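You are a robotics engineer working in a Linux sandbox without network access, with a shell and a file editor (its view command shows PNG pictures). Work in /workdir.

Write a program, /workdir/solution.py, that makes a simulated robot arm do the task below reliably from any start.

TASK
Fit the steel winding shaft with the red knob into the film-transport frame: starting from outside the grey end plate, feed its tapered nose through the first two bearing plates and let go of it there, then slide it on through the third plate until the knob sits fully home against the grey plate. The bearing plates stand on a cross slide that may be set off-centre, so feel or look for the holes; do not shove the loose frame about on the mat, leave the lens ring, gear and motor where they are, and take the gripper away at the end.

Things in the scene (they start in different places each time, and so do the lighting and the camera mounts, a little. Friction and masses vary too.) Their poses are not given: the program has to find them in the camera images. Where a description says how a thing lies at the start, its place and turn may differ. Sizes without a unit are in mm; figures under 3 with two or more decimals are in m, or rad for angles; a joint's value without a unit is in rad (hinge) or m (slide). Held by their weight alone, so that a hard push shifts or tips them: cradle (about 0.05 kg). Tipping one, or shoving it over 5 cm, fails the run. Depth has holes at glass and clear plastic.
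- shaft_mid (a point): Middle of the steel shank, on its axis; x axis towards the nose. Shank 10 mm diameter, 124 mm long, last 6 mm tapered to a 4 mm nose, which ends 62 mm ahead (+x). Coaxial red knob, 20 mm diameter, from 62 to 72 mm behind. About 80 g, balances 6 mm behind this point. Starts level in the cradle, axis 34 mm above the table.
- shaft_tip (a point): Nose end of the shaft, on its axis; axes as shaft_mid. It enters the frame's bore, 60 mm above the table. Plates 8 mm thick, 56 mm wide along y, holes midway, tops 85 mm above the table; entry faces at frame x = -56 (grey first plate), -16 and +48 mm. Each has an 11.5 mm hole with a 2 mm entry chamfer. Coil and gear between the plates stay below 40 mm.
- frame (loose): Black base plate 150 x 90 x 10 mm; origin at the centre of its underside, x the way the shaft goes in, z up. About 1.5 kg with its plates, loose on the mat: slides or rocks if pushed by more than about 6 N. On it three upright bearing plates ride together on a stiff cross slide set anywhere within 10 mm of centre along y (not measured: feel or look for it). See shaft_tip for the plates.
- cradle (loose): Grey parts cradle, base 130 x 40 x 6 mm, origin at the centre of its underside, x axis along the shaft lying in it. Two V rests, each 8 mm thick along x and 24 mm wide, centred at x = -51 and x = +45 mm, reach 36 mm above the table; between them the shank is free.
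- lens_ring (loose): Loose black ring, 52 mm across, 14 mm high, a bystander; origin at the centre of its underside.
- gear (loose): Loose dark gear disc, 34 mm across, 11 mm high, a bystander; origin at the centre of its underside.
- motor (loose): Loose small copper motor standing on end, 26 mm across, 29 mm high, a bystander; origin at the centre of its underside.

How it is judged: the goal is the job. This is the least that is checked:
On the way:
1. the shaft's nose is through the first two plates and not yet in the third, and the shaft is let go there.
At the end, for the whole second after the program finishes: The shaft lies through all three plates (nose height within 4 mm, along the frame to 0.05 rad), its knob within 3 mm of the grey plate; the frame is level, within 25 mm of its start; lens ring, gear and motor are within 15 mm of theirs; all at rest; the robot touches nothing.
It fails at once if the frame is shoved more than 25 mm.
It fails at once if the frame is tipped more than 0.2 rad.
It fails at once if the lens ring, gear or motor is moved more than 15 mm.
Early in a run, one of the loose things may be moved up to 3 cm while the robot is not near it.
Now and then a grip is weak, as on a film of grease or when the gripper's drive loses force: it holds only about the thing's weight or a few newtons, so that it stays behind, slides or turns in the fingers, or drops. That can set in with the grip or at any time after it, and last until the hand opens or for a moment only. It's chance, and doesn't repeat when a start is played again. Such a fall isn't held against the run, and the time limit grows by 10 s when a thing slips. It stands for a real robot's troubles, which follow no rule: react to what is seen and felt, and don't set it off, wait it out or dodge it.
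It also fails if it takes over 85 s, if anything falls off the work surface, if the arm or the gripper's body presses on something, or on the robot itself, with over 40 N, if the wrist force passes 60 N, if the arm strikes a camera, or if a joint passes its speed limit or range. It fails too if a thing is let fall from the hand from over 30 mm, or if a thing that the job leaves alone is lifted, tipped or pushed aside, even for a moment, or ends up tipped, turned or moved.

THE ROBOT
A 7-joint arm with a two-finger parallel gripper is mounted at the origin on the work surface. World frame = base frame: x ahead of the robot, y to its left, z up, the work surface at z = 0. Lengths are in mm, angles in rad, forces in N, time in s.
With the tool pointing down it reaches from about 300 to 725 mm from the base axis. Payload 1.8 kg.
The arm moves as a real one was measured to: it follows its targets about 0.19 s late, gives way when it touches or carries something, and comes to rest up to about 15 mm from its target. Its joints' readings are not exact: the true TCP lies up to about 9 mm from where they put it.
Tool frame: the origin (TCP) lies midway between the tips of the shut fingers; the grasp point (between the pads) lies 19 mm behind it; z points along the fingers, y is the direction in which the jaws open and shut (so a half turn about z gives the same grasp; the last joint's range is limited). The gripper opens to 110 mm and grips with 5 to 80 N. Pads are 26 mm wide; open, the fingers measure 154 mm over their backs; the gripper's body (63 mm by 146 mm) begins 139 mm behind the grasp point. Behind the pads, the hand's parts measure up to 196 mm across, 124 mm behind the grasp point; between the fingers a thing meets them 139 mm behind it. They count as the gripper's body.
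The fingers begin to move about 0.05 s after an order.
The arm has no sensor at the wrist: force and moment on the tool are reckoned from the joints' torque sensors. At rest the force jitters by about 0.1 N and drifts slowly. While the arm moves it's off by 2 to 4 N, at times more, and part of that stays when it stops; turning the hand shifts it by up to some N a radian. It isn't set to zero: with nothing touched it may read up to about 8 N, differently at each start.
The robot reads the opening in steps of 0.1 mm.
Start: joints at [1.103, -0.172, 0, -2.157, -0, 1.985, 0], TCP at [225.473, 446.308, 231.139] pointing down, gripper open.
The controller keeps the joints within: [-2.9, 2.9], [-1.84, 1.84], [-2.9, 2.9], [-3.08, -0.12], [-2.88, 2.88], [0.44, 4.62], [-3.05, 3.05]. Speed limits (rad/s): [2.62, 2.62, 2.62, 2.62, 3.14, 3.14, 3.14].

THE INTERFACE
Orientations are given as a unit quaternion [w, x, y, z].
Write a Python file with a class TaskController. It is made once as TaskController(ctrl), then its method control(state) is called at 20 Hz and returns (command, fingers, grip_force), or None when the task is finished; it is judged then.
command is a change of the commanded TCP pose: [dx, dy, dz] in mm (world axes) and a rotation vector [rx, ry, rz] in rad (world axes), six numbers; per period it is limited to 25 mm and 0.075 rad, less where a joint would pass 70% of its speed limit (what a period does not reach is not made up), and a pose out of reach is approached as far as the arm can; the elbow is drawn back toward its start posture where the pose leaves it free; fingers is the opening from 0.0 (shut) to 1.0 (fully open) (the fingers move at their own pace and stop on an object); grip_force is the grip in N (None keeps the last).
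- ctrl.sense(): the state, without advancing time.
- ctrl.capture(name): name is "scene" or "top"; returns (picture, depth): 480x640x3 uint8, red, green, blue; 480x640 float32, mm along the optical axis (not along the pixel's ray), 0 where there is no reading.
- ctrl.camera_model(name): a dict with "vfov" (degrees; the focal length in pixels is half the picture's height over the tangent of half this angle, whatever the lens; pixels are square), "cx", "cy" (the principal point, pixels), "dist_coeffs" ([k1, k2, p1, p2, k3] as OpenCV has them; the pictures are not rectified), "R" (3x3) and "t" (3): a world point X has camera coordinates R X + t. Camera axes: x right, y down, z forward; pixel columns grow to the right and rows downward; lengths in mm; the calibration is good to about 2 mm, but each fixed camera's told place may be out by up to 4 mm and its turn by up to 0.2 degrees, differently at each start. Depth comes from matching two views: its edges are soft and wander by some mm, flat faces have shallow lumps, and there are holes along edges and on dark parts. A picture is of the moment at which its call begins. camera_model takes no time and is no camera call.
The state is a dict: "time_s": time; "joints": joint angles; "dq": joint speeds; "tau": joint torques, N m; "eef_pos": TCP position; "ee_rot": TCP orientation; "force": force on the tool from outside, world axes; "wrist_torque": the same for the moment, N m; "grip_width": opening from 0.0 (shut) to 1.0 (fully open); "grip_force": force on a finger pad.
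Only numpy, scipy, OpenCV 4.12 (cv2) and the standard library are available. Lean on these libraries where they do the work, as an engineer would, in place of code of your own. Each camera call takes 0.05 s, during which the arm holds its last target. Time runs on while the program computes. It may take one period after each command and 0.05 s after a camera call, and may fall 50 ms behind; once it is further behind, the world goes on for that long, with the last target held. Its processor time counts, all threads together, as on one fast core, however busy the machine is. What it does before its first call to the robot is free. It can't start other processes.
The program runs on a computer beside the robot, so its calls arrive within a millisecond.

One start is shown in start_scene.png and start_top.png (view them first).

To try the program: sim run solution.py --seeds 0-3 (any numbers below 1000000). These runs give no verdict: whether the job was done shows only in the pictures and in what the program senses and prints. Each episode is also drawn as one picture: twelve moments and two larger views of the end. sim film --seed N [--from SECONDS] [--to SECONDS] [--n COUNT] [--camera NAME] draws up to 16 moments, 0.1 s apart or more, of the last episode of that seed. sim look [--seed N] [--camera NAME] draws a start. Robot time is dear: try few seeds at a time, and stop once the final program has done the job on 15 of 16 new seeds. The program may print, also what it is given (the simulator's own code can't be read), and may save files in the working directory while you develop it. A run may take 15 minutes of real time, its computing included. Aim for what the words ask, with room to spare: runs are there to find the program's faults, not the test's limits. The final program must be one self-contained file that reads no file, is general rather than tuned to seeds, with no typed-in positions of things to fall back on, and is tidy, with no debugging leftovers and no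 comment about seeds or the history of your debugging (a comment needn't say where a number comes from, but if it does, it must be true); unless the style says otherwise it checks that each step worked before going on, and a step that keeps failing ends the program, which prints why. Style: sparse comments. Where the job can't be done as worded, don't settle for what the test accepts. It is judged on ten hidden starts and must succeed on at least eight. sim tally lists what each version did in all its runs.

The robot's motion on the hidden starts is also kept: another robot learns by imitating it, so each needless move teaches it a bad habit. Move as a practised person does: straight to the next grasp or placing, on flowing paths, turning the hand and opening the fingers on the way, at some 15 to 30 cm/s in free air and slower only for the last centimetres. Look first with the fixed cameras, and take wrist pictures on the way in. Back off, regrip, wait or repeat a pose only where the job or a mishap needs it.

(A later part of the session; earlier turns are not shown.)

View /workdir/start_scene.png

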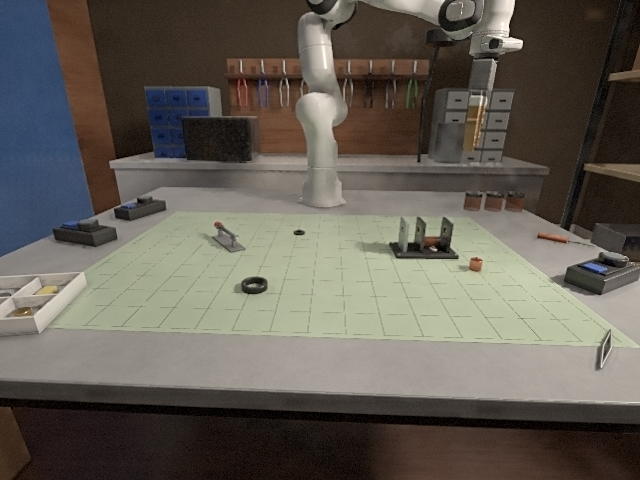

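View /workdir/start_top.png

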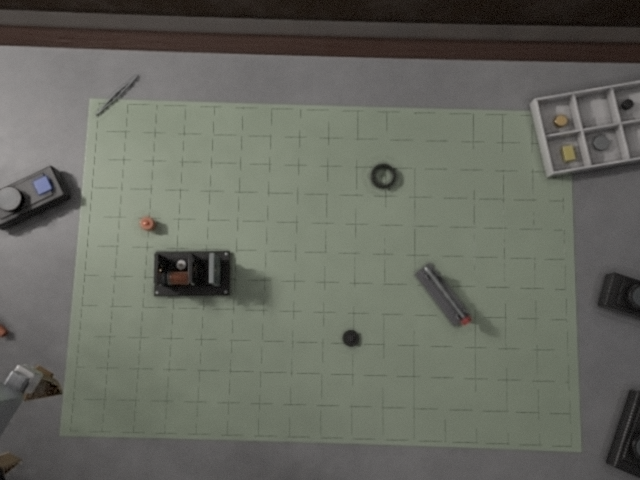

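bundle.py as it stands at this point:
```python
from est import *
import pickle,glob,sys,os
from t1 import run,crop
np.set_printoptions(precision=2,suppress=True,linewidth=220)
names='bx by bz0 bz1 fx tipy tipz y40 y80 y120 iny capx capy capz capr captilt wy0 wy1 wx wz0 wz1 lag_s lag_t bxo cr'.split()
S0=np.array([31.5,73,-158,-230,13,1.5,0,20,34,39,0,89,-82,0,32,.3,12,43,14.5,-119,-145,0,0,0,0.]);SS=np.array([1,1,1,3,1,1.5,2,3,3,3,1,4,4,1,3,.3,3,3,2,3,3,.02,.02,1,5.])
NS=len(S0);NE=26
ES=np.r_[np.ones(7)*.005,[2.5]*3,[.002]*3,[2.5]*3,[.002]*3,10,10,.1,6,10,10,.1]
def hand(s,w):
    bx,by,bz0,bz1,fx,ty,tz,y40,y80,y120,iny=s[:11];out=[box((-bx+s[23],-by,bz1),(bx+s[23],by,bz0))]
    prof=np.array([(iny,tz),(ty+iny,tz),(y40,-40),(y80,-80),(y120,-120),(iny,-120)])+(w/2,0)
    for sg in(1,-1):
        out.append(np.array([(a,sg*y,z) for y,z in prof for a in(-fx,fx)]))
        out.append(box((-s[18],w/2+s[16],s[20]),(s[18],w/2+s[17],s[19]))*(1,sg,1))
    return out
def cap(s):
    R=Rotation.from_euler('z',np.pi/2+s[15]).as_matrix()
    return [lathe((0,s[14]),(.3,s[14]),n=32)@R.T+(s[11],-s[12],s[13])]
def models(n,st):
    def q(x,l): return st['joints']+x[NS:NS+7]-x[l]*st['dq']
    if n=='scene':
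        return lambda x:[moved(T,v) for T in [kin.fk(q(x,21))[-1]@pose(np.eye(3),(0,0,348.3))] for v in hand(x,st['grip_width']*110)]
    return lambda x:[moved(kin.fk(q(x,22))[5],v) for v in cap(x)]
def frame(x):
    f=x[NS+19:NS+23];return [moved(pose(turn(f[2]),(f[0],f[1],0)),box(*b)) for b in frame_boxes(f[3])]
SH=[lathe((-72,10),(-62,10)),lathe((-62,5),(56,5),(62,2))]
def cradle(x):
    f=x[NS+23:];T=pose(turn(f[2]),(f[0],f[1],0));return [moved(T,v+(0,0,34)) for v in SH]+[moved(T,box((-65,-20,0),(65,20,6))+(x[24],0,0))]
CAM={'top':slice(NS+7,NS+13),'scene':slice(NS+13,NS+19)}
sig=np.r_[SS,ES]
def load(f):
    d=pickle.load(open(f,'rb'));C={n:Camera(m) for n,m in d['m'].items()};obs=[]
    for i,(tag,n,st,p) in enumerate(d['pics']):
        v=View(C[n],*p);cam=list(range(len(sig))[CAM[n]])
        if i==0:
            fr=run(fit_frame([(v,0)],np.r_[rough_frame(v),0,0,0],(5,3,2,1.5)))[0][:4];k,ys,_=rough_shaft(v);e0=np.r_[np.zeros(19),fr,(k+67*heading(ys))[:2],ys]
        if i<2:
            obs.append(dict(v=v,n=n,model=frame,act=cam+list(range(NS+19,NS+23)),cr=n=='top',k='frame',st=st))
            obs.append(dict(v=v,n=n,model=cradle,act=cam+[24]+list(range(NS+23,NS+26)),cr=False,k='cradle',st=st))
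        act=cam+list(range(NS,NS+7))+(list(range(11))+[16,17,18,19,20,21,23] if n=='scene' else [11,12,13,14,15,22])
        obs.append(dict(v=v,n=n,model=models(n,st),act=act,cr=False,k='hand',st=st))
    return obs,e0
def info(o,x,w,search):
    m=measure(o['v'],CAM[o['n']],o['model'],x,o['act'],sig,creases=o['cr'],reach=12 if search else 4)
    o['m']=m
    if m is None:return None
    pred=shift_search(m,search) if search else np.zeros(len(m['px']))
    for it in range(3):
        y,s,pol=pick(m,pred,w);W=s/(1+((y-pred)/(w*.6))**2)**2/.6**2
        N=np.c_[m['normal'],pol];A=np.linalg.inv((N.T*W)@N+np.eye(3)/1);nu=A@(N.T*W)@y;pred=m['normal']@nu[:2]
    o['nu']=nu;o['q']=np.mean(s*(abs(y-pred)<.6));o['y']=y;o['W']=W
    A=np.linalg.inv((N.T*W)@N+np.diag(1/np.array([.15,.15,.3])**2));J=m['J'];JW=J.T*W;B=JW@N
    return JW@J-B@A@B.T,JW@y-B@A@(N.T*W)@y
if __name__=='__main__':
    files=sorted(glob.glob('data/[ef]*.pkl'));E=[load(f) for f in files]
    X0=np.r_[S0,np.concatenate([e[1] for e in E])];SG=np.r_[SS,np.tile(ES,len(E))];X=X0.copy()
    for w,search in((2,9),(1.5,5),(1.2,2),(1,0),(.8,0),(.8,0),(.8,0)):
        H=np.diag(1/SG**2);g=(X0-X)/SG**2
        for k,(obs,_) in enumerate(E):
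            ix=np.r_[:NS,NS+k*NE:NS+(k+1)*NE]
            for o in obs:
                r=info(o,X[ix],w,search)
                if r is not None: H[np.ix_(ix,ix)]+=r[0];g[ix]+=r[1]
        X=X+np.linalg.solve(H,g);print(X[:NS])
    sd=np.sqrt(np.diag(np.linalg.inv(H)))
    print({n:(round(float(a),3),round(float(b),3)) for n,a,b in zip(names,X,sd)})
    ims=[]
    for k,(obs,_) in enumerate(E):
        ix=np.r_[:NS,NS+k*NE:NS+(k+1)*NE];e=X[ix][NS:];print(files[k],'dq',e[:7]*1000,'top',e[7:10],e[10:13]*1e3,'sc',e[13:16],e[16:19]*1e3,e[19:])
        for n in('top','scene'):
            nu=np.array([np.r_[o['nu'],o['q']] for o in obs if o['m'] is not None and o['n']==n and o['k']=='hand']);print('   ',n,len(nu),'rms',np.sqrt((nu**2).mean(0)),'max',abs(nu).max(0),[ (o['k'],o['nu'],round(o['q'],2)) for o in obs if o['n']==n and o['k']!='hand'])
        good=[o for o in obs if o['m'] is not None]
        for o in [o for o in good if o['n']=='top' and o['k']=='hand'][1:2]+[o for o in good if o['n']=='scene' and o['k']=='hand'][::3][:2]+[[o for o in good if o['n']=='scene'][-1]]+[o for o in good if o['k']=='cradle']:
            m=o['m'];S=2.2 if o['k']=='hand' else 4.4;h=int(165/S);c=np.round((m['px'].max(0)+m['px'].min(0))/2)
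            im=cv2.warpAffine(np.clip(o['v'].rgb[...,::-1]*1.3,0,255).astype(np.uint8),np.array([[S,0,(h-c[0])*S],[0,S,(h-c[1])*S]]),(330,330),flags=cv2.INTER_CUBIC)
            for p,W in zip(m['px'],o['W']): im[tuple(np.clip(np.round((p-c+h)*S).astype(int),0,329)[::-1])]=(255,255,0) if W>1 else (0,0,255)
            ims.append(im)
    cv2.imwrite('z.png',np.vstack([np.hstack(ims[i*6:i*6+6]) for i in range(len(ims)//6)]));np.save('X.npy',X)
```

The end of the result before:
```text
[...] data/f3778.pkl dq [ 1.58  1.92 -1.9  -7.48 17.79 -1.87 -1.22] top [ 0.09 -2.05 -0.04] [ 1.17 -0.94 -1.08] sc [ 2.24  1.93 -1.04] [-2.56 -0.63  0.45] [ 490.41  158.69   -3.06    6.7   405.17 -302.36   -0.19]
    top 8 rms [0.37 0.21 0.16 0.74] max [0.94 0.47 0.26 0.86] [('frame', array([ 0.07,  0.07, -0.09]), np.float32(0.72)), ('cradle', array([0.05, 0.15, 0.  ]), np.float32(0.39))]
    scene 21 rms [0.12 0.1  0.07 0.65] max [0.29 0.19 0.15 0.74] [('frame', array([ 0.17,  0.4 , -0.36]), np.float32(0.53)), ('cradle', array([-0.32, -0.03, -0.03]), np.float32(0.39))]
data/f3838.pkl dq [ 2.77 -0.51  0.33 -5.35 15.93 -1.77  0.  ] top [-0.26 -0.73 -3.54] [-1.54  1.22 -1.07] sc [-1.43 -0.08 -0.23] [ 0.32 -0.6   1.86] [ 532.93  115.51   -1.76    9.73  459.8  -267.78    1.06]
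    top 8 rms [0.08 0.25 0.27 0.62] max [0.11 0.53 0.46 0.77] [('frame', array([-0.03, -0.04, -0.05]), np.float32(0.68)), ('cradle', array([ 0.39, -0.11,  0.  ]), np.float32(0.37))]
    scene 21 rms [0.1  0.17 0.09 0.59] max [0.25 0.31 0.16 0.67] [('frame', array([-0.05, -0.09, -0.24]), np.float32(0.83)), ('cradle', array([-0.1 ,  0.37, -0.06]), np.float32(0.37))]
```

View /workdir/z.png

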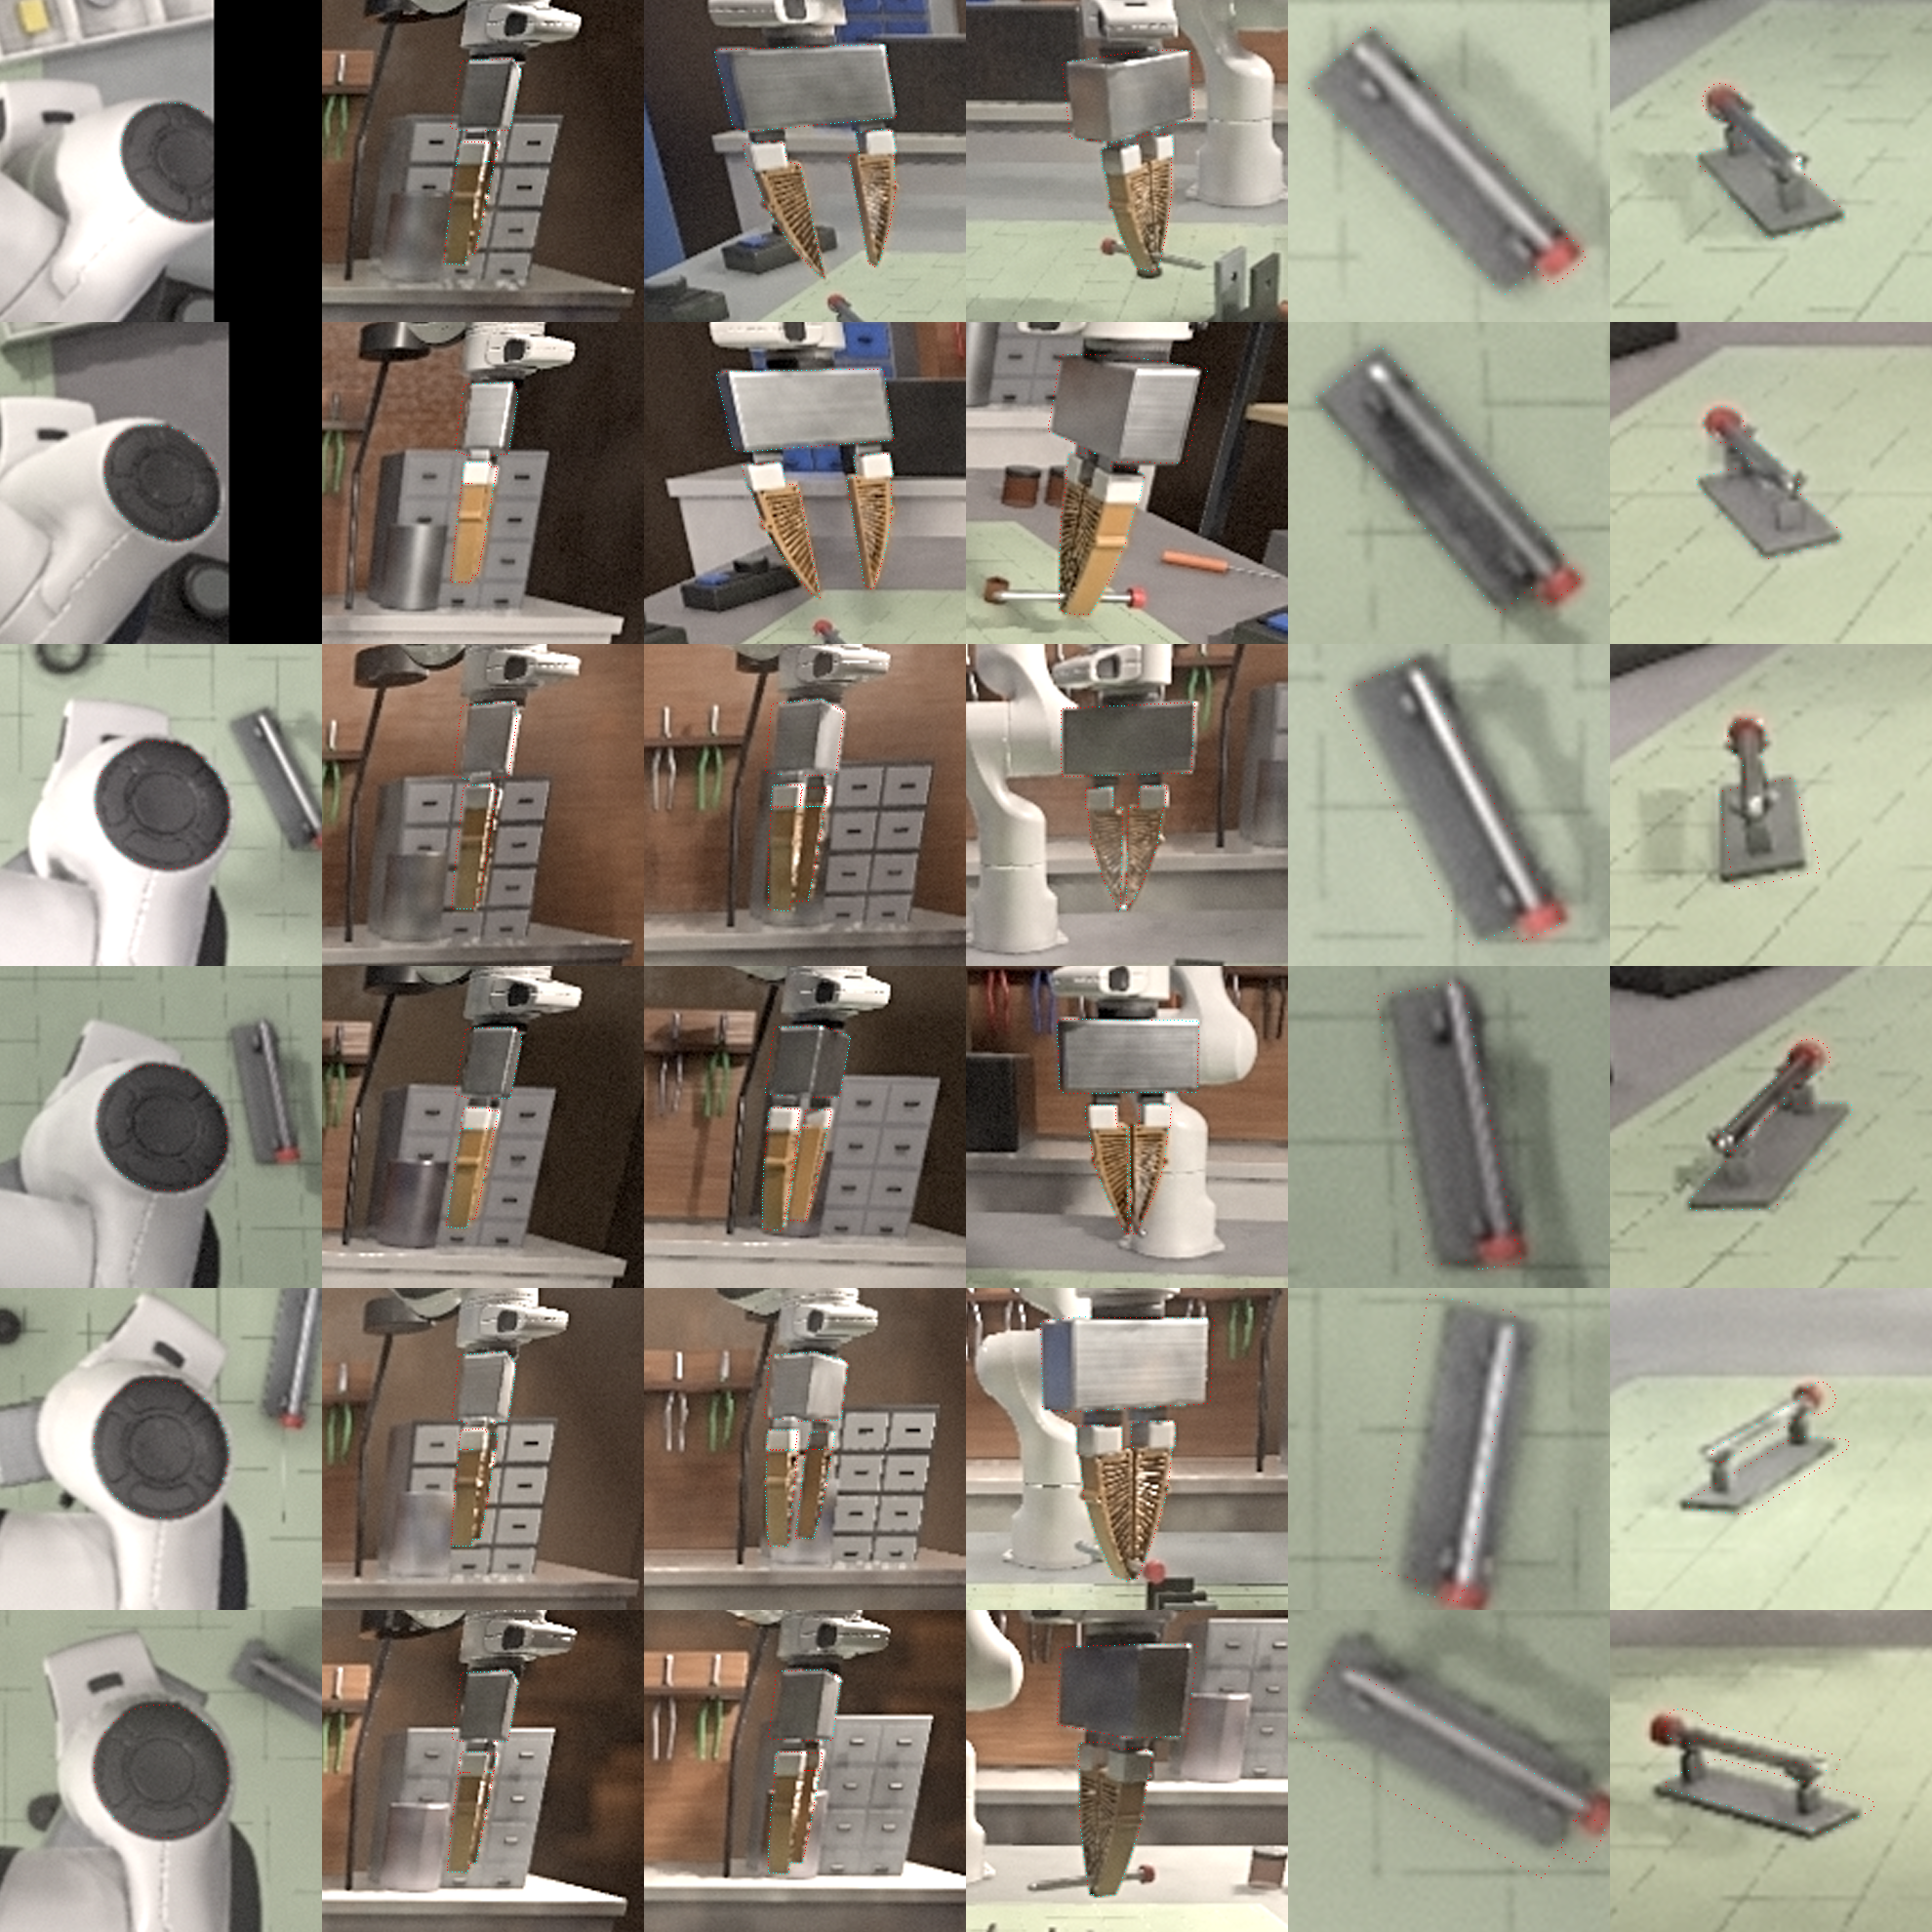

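```bash
cd /workdir; cat >> est.py <<'E'

def cov_search(m, L, R):
    U, S, _ = np.linalg.svd(m['J'] @ L, full_matrices=False); n = len(U)
    axes = []
    for k in range(3):
        h = min(3.2 * S[k] / n ** .5, R * .7); c = int(h / .4); axes.append(np.arange(-c, c + 1) * .4 * n ** .5)
    G = np.stack(np.meshgrid(*axes), -1).reshape(-1, 3); pred = G @ U[:, :3].T
    idx = np.clip(np.round((pred - m['offs'][0]) * 4).astype(int), 0, len(m['offs']) - 1)
    sc = np.tanh(m['slope'] / 20)[np.arange(n), idx].mean(1) - .003 * ((G / S[:3]) ** 2).sum(1)
    return pred[sc.argmax()]
E
python3 - <<'E'
t=open('bundle.py').read()
t=t.replace("S0=np.array([31.5,73,-158,-230,13,1.5,0,20,34,39,0,89,-82,0,32,.3,12,43,14.5,-119,-145,0,0,0,0.]);SS=np.array([1,","S0=np.array([25,72.3,-158.5,-230.3,12.7,1.2,0,21.6,35.5,40,0.4,88,-76,0,33.7,-.2,12,42.7,13,-120.5,-143,0,0,0,0.]);SS=np.array([3,")
t=t.replace("pred=shift_search(m,search) if search else np.zeros(len(m['px']))","pred=cov_search(m,np.diag(np.r_[SS*.01,ES[:19],np.array([2,2,.02,2,3,3,.04])*(o['n']=='top')+1e-4]),search) if search else np.zeros(len(m['px']));p0=pred")
t=t.replace("pred=m['normal']@nu[:2]","pred=p0 if search else m['normal']@nu[:2]")
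t=t.replace("((2,9),(1.5,5),(1.2,2),(1,0),(.8,0),(.8,0),(.8,0))","((1.5,9),(1.5,6),(1.2,3),(1.2,2))+((1.2,0),)*6+((.8,0),)*6")
t=t.replace("ES=np.r_[np.ones(7)*.005","ES=np.r_[np.ones(7)*.008")
open('bundle.py','w').write(t)
E
OMP_NUM_THREADS=1 python3 bundle.py
```

View /workdir/z.png

```text
[  23.94   72.38 -158.46 -230.14   12.67    0.87    0.33   21.43   35.5    40.1     0.53   88.02  -73.99    0.92   34.04   -0.18   12.23   42.7    12.93 -120.61 -142.84    0.      0.     -0.05   -0.43]
[  23.39   72.43 -158.41 -229.89   12.6     0.81    0.7    21.43   35.68   39.89    0.53   87.89  -75.07    0.77   34.2    -0.18   12.3    42.7    12.9  -120.55 -142.63    0.      0.      0.1    -0.39]
[  23.26   72.42 -158.41 -229.77   12.59    0.73    0.94   21.6    35.77   39.81    0.55   88.06  -74.61    0.33   34.23   -0.18   12.34   42.73   12.84 -120.49 -142.54    0.      0.      0.11   -0.55]
[  23.2    72.45 -158.49 -229.73   12.57    0.86    0.98   21.73   35.85   39.8     0.49   88.05  -74.51    0.18   34.23   -0.18   12.34   42.74   12.79 -120.45 -142.53    0.      0.      0.18   -0.29]
[  23.09   72.56 -158.58 -229.87   12.53    1.08    0.68   21.82   35.88   39.79    0.47   87.19  -74.77    0.25   34.06   -0.18   12.31   42.77   12.8  -120.44 -142.61    0.      0.      0.2    -0.48]
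[  23.03   72.6  -158.64 -229.95   12.52    1.2     0.48   21.86   35.89   39.78    0.44   86.96  -74.86    0.25   33.99   -0.19   12.29   42.77   12.8  -120.46 -142.67    0.      0.      0.2    -0.74]
[  22.99   72.62 -158.67 -230.01   12.53    1.27    0.36   21.88   35.89   39.77    0.41   86.92  -74.9     0.24   33.97   -0.19   12.27   42.76   12.81 -120.49 -142.71    0.      0.      0.19   -1.  ]
[  22.97   72.64 -158.69 -230.06   12.54    1.34    0.25   21.89   35.87   39.76    0.38   86.85  -74.97    0.2    33.97   -0.19   12.26   42.75   12.84 -120.51 -142.74    0.      0.      0.17   -1.2 ]
[  22.98   72.63 -158.7  -230.09   12.55    1.41    0.17   21.89   35.87   39.75    0.35   86.83  -75.04    0.17   33.96   -0.19   12.25   42.73   12.88 -120.52 -142.75    0.      0.      0.18   -1.38]
[  23.     72.63 -158.7  -230.1    12.56    1.46    0.13   21.89   35.86   39.75    0.33   86.84  -75.05    0.15   33.96   -0.19   12.24   42.72   12.9  -120.53 -142.74    0.      0.      0.17   -1.54]
[  22.95   72.66 -158.67 -230.12   12.54    1.52    0.04   21.96   35.82   39.81    0.31   86.73  -74.88    0.1    33.97   -0.2    12.2    42.74   12.89 -120.55 -142.78    0.      0.      0.15   -1.53]
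[  22.92   72.69 -158.65 -230.14   12.53    1.57   -0.     22.02   35.79   39.86    0.3    86.73  -74.78    0.07   33.97   -0.2    12.18   42.75   12.88 -120.56 -142.8     0.      0.      0.14   -1.48]
[  22.9    72.7  -158.64 -230.16   12.53    1.6    -0.03   22.06   35.77   39.9     0.28   86.73  -74.73    0.06   33.97   -0.2    12.17   42.76   12.87 -120.57 -142.82    0.      0.      0.13   -1.42]
[  22.88   72.71 -158.62 -230.17   12.52    1.63   -0.05   22.09   35.76   39.93    0.27   86.72  -74.71    0.05   33.97   -0.2    12.15   42.77   12.87 -120.57 -142.84    0.      0.      0.12   -1.37]
[  22.87   72.72 -158.6  -230.18   12.52    1.65   -0.05   22.12   35.74   39.95    0.26   86.72  -74.68    0.03   33.97   -0.2    12.15   42.77   12.87 -120.57 -142.84    0.      0.      0.11   -1.31]
[  22.87   72.72 -158.59 -230.19   12.52    1.68   -0.06   22.14   35.74   39.96    0.25   86.73  -74.65    0.04   33.97   -0.2    12.14   42.78   12.86 -120.57 -142.85    0.      0.      0.1    -1.28]
{'bx': (22.869, 0.074), 'by': (72.724, 0.056), 'bz0': (-158.585, 0.108), 'bz1': (-230.186, 0.111), 'fx': (12.518, 0.059), 'tipy': (1.676, 0.145), 'tipz': (-0.061, 0.145), 'y40': (22.135, 0.105), 'y80': (35.738, 0.094), 'y120': (39.962, 0.112), 'iny': (0.255, 0.046), 'capx': (86.727, 0.35), 'capy': (-74.651, 0.742), 'capz': (0.035, 0.241), 'capr': (33.969, 0.059), 'captilt': (-0.198, 0.003), 'wy0': (12.138, 0.08), 'wy1': (42.775, 0.079), 'wx': (12.864, 0.103), 'wz0': (-120.571, 0.146), 'wz1': (-142.848, 0.114), 'lag_s': (0.001, 0.0), 'lag_t': (0.001, 0.0), 'bxo': (0.103, 0.072), 'cr': (-1.282, 0.39)}
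data/e0.pkl dq [-2.58  2.72 -0.93 -4.22 25.37 -6.48 -9.48] top [ 3.51  0.79 -0.91] [ 1.32 -0.72  0.51] sc [-0.69 -1.15  3.15] [ 3.42  2.75 -0.22] [ 559.48   50.53    1.11    5.91  514.05 -345.52    0.72]
    top 9 rms [0.12 0.06 0.07 0.92] max [0.22 0.14 0.11 1.  ] [('frame', array([ 0.04, -0.01, -0.08]), np.float32(0.77)), ('cradle', array([-0.03,  0.03,  0.03]), np.float32(0.83))]
    scene 10 rms [0.1  0.14 0.12 0.67] max [0.2  0.22 0.19 0.78] [('frame', array([ 0.02, -0.02, -0.22]), np.float32(0.81)), ('cradle', array([-0.07,  0.04, -0.13]), np.float32(0.83))]
data/e1.pkl dq [ -1.88   2.79  -0.96  -4.51  21.04  -7.92 -21.39] top [-0.74  2.1  -3.29] [3.99 1.3  1.22] sc [ 0.5  -1.4  -3.23] [ 2.35  0.52 -0.97] [ 606.43  192.24   -1.69   -2.44  496.24 -334.09    0.66]
    top 9 rms [0.07 0.06 0.06 0.95] max [0.17 0.13 0.1  1.  ] [('frame', array([-0.05, -0.04, -0.03]), np.float32(0.64)), ('cradle', array([ 0.06,  0.11, -0.06]), np.float32(0.83))]
    scene 10 rms [0.11 0.08 0.07 0.74] max [0.25 0.16 0.13 0.83] [('frame', array([-0.08, -0.05, -0.26]), np.float32(0.77)), ('cradle', array([ 0.05,  0.25, -0.1 ]), np.float32(0.89))]
data/f3441.pkl dq [  2.29   1.52  -1.92  -4.99  18.41  -4.47 -11.84] top [-2.15 -2.85 -2.07] [ 0.37 -0.73 -1.44] sc [-0.45  1.55 -0.27] [1.43 1.95 1.  ] [ 477.78  206.36   -0.32   -3.92  538.58 -359.01    0.44]
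    top 8 rms [0.11 0.08 0.04 0.91] max [0.16 0.13 0.06 1.  ] [('frame', array([-0.05,  0.  , -0.08]), np.float32(0.66)), ('cradle', array([-0.04, -0.07,  0.04]), np.float32(0.78))]
    scene 21 rms [0.09 0.11 0.09 0.66] max [0.18 0.2  0.21 0.74] [('frame', array([-0.08,  0.25, -0.32]), np.float32(0.61)), ('cradle', array([-0.05, -0.35, -0.18]), np.float32(0.77))]
data/f3557.pkl dq [-0.03  2.15 -3.34 -6.13 18.84 -6.38 -1.17] top [ 0.84 -0.33 -2.02] [ 1.52  1.03 -2.44] sc [2.35 1.06 0.57] [0.32 1.75 1.49] [ 555.12   78.88    0.26   -9.19  538.66 -392.04    0.12]
    top 8 rms [0.13 0.05 0.07 0.92] max [0.21 0.08 0.13 1.  ] [('frame', array([ 0.  , -0.03, -0.08]), np.float32(0.73)), ('cradle', array([-0.03,  0.09,  0.03]), np.float32(0.61))]
    scene 21 rms [0.1  0.15 0.07 0.68] max [0.26 0.28 0.15 0.81] [('frame', array([-0.01, -0.1 , -0.25]), np.float32(0.72)), ('cradle', array([-0.1 ,  0.13, -0.09]), np.float32(0.79))]
data/f3778.pkl dq [-1.87  2.97 -1.4  -5.84 23.5  -4.85 -9.3 ] top [ 0.36 -1.03  1.54] [ 0.55 -1.25 -0.79] sc [ 3.23  1.95 -0.71] [-2.93 -1.06 -0.46] [ 489.66  158.28   -3.06    6.95  404.01 -303.22   -0.19]
    top 8 rms [0.25 0.14 0.05 0.85] max [0.48 0.28 0.12 0.94] [('frame', array([ 0.05,  0.06, -0.08]), np.float32(0.7)), ('cradle', array([-0.18,  0.03,  0.06]), np.float32(0.37))]
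    scene 21 rms [0.14 0.1  0.09 0.7 ] max [0.42 0.23 0.16 0.79] [('frame', array([ 0.11,  0.32, -0.35]), np.float32(0.6)), ('cradle', array([-0.32,  0.02, -0.02]), np.float32(0.41))]
data/f3838.pkl dq [-0.44  1.82  0.51 -4.06 23.1  -5.17 -8.73] top [-0.96  0.86 -1.31] [-2.75  0.27  0.58] sc [-0.79 -1.13  0.66] [ 0.35 -0.98  0.25] [ 532.56  115.05   -1.76    9.74  471.51 -271.21    1.06]
    top 8 rms [0.07 0.03 0.07 0.84] max [0.15 0.05 0.12 0.88] [('frame', array([ 0.09,  0.03, -0.07]), np.float32(0.68)), ('cradle', array([-0.04, -0.03,  0.05]), np.float32(0.37))]
    scene 21 rms [0.08 0.12 0.14 0.66] max [0.16 0.23 0.19 0.75] [('frame', array([ 0.1 ,  0.04, -0.26]), np.float32(0.83)), ('cradle', array([-0.05, -0.06, -0.15]), np.float32(0.87))]
```

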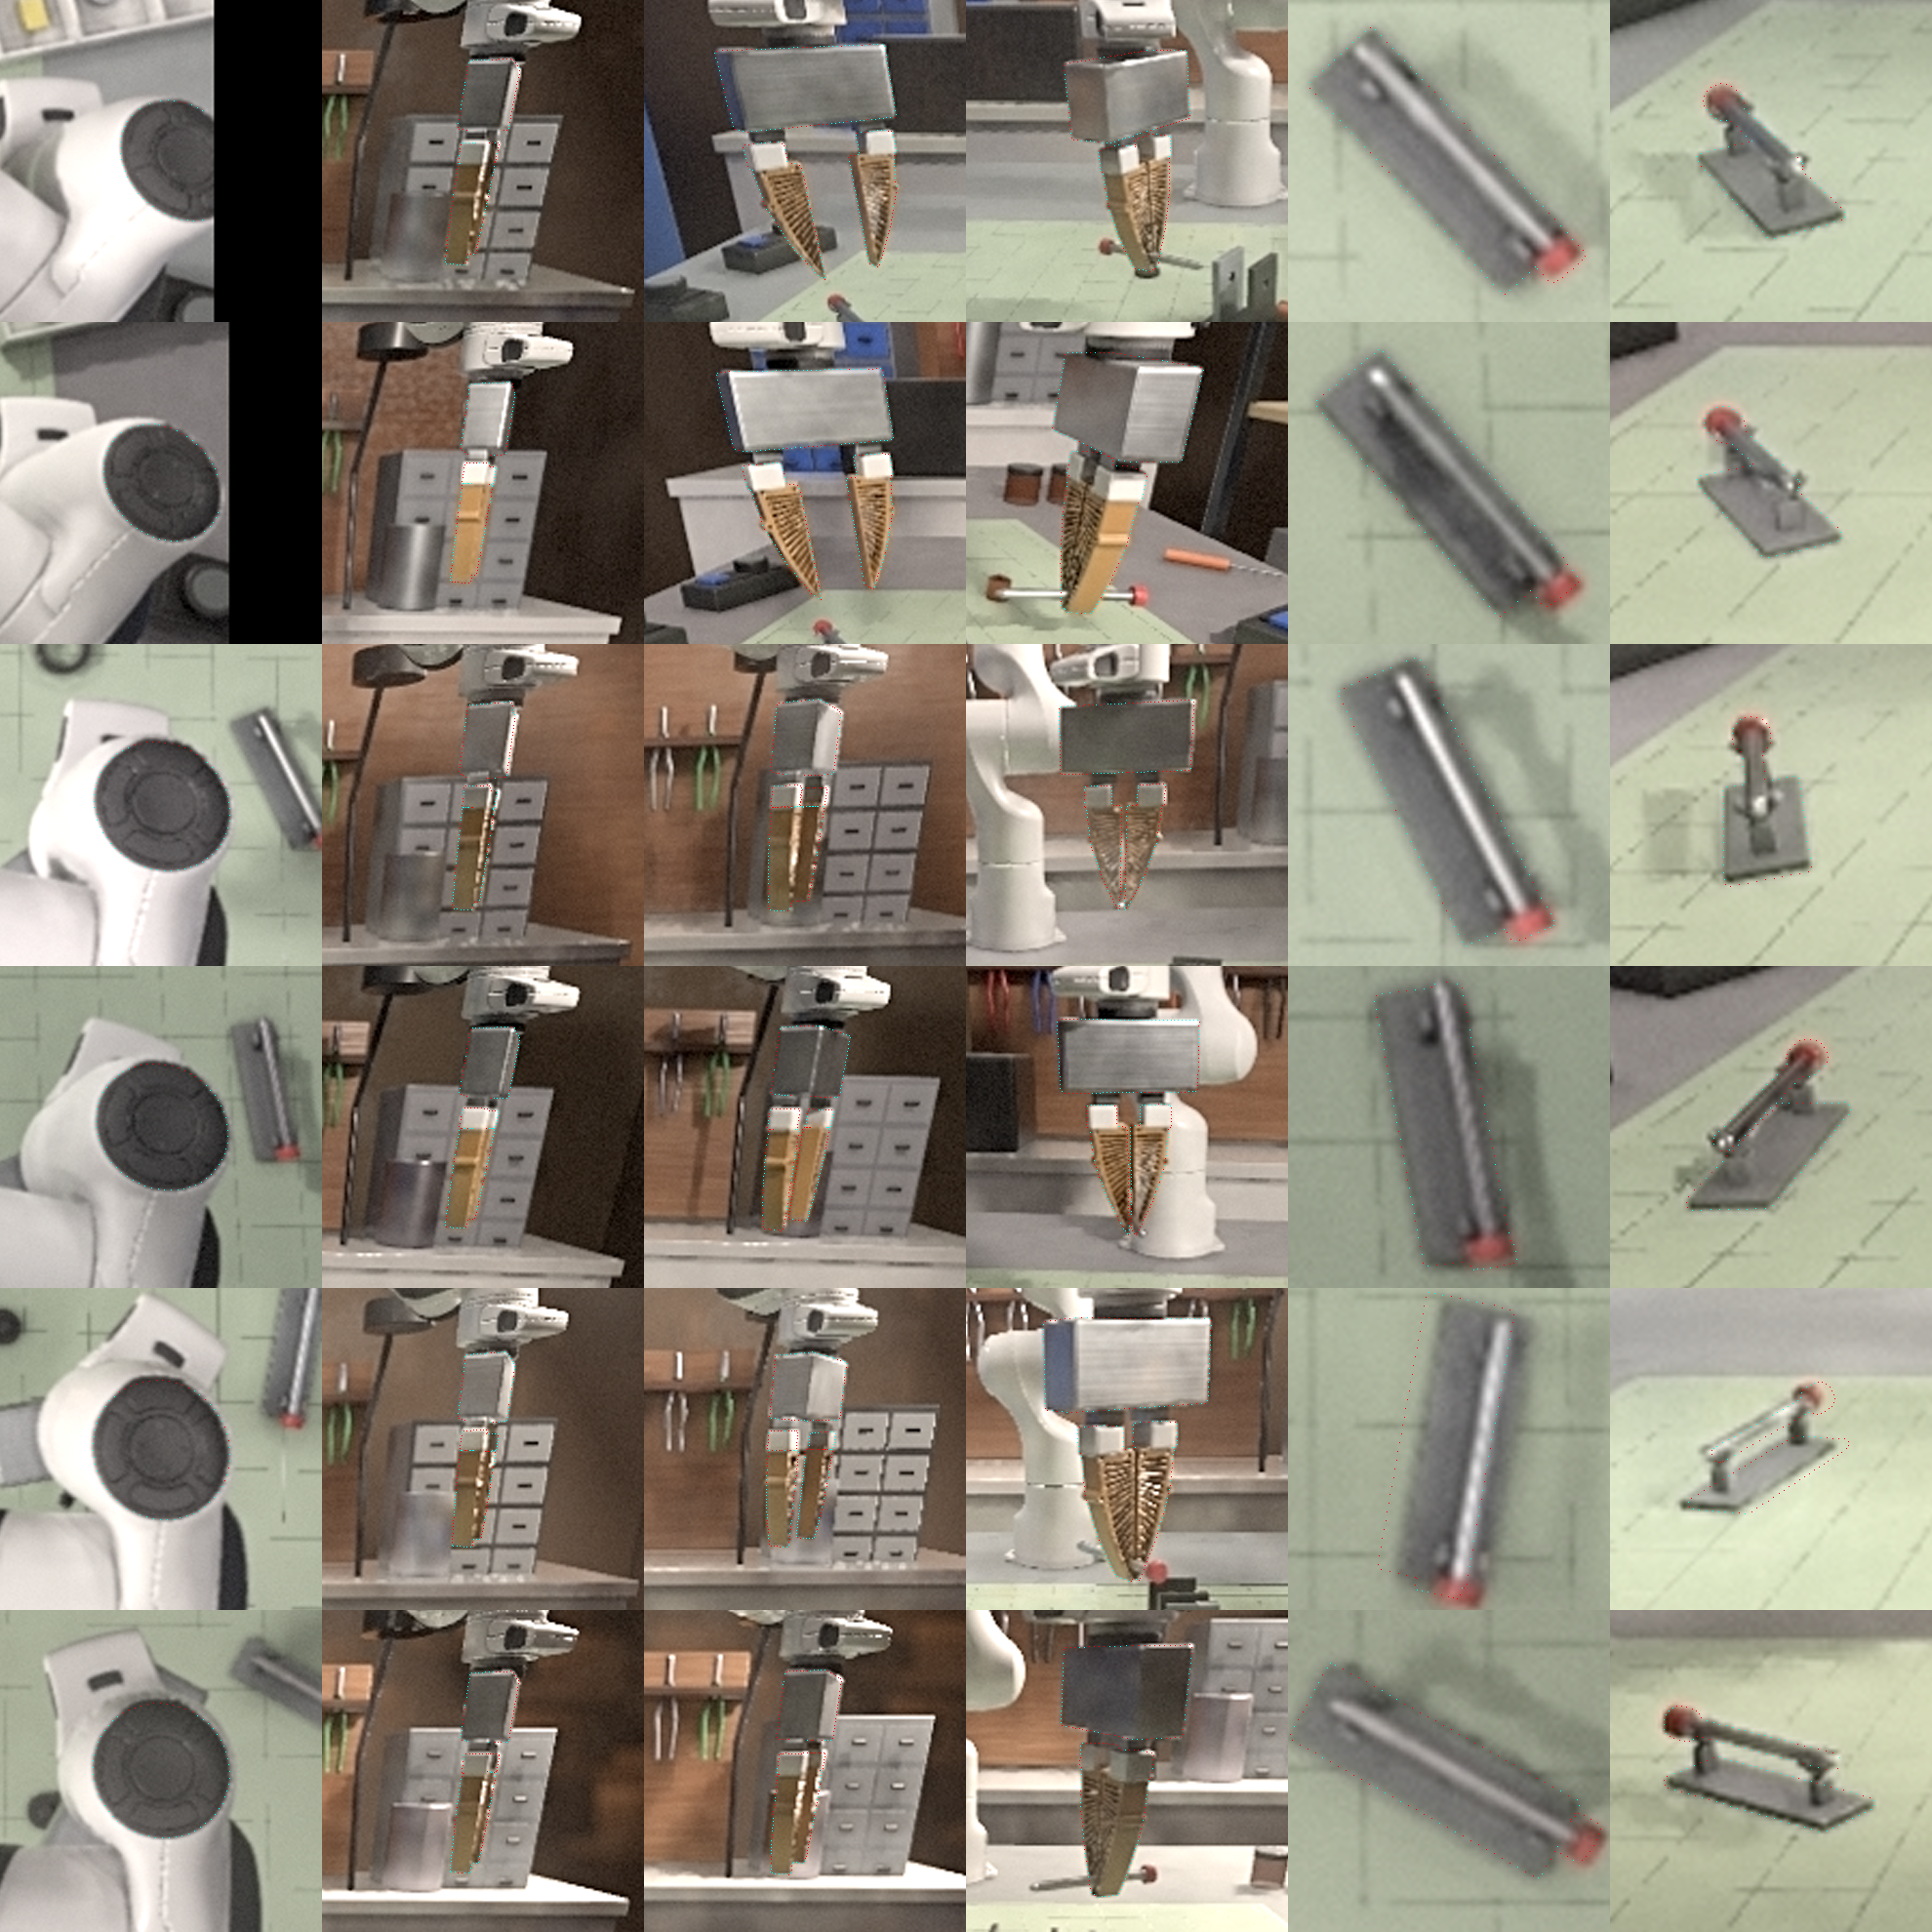

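```bash
cd /workdir; sim look --seed 20 --camera top; for s in $(seq 21 55); do echo $s; done | xargs -P4 -I{} sim look --seed {} --camera top >/dev/null; ls pics | head -50
```

```text
picture: /workdir/pics/look_1.png
film_12_0.png
film_12_1.png
film_16_5.png
film_16_6.png
film_16_7.png
film_16_8.png
look_1.png
look_10.png
look_11.png
look_12.png
look_13.png
look_14.png
look_15.png
look_16.png
look_17.png
look_18.png
look_19.png
look_2.png
look_20.png
look_21.png
look_22.png
look_23.png
look_24.png
look_25.png
look_26.png
look_27.png
look_28.png
look_29.png
look_3.png
look_30.png
look_31.png
look_32.png
look_33.png
look_34.png
look_35.png
look_36.png
look_4.png
look_5.png
look_6.png
look_7.png
look_8.png
look_9.png
```

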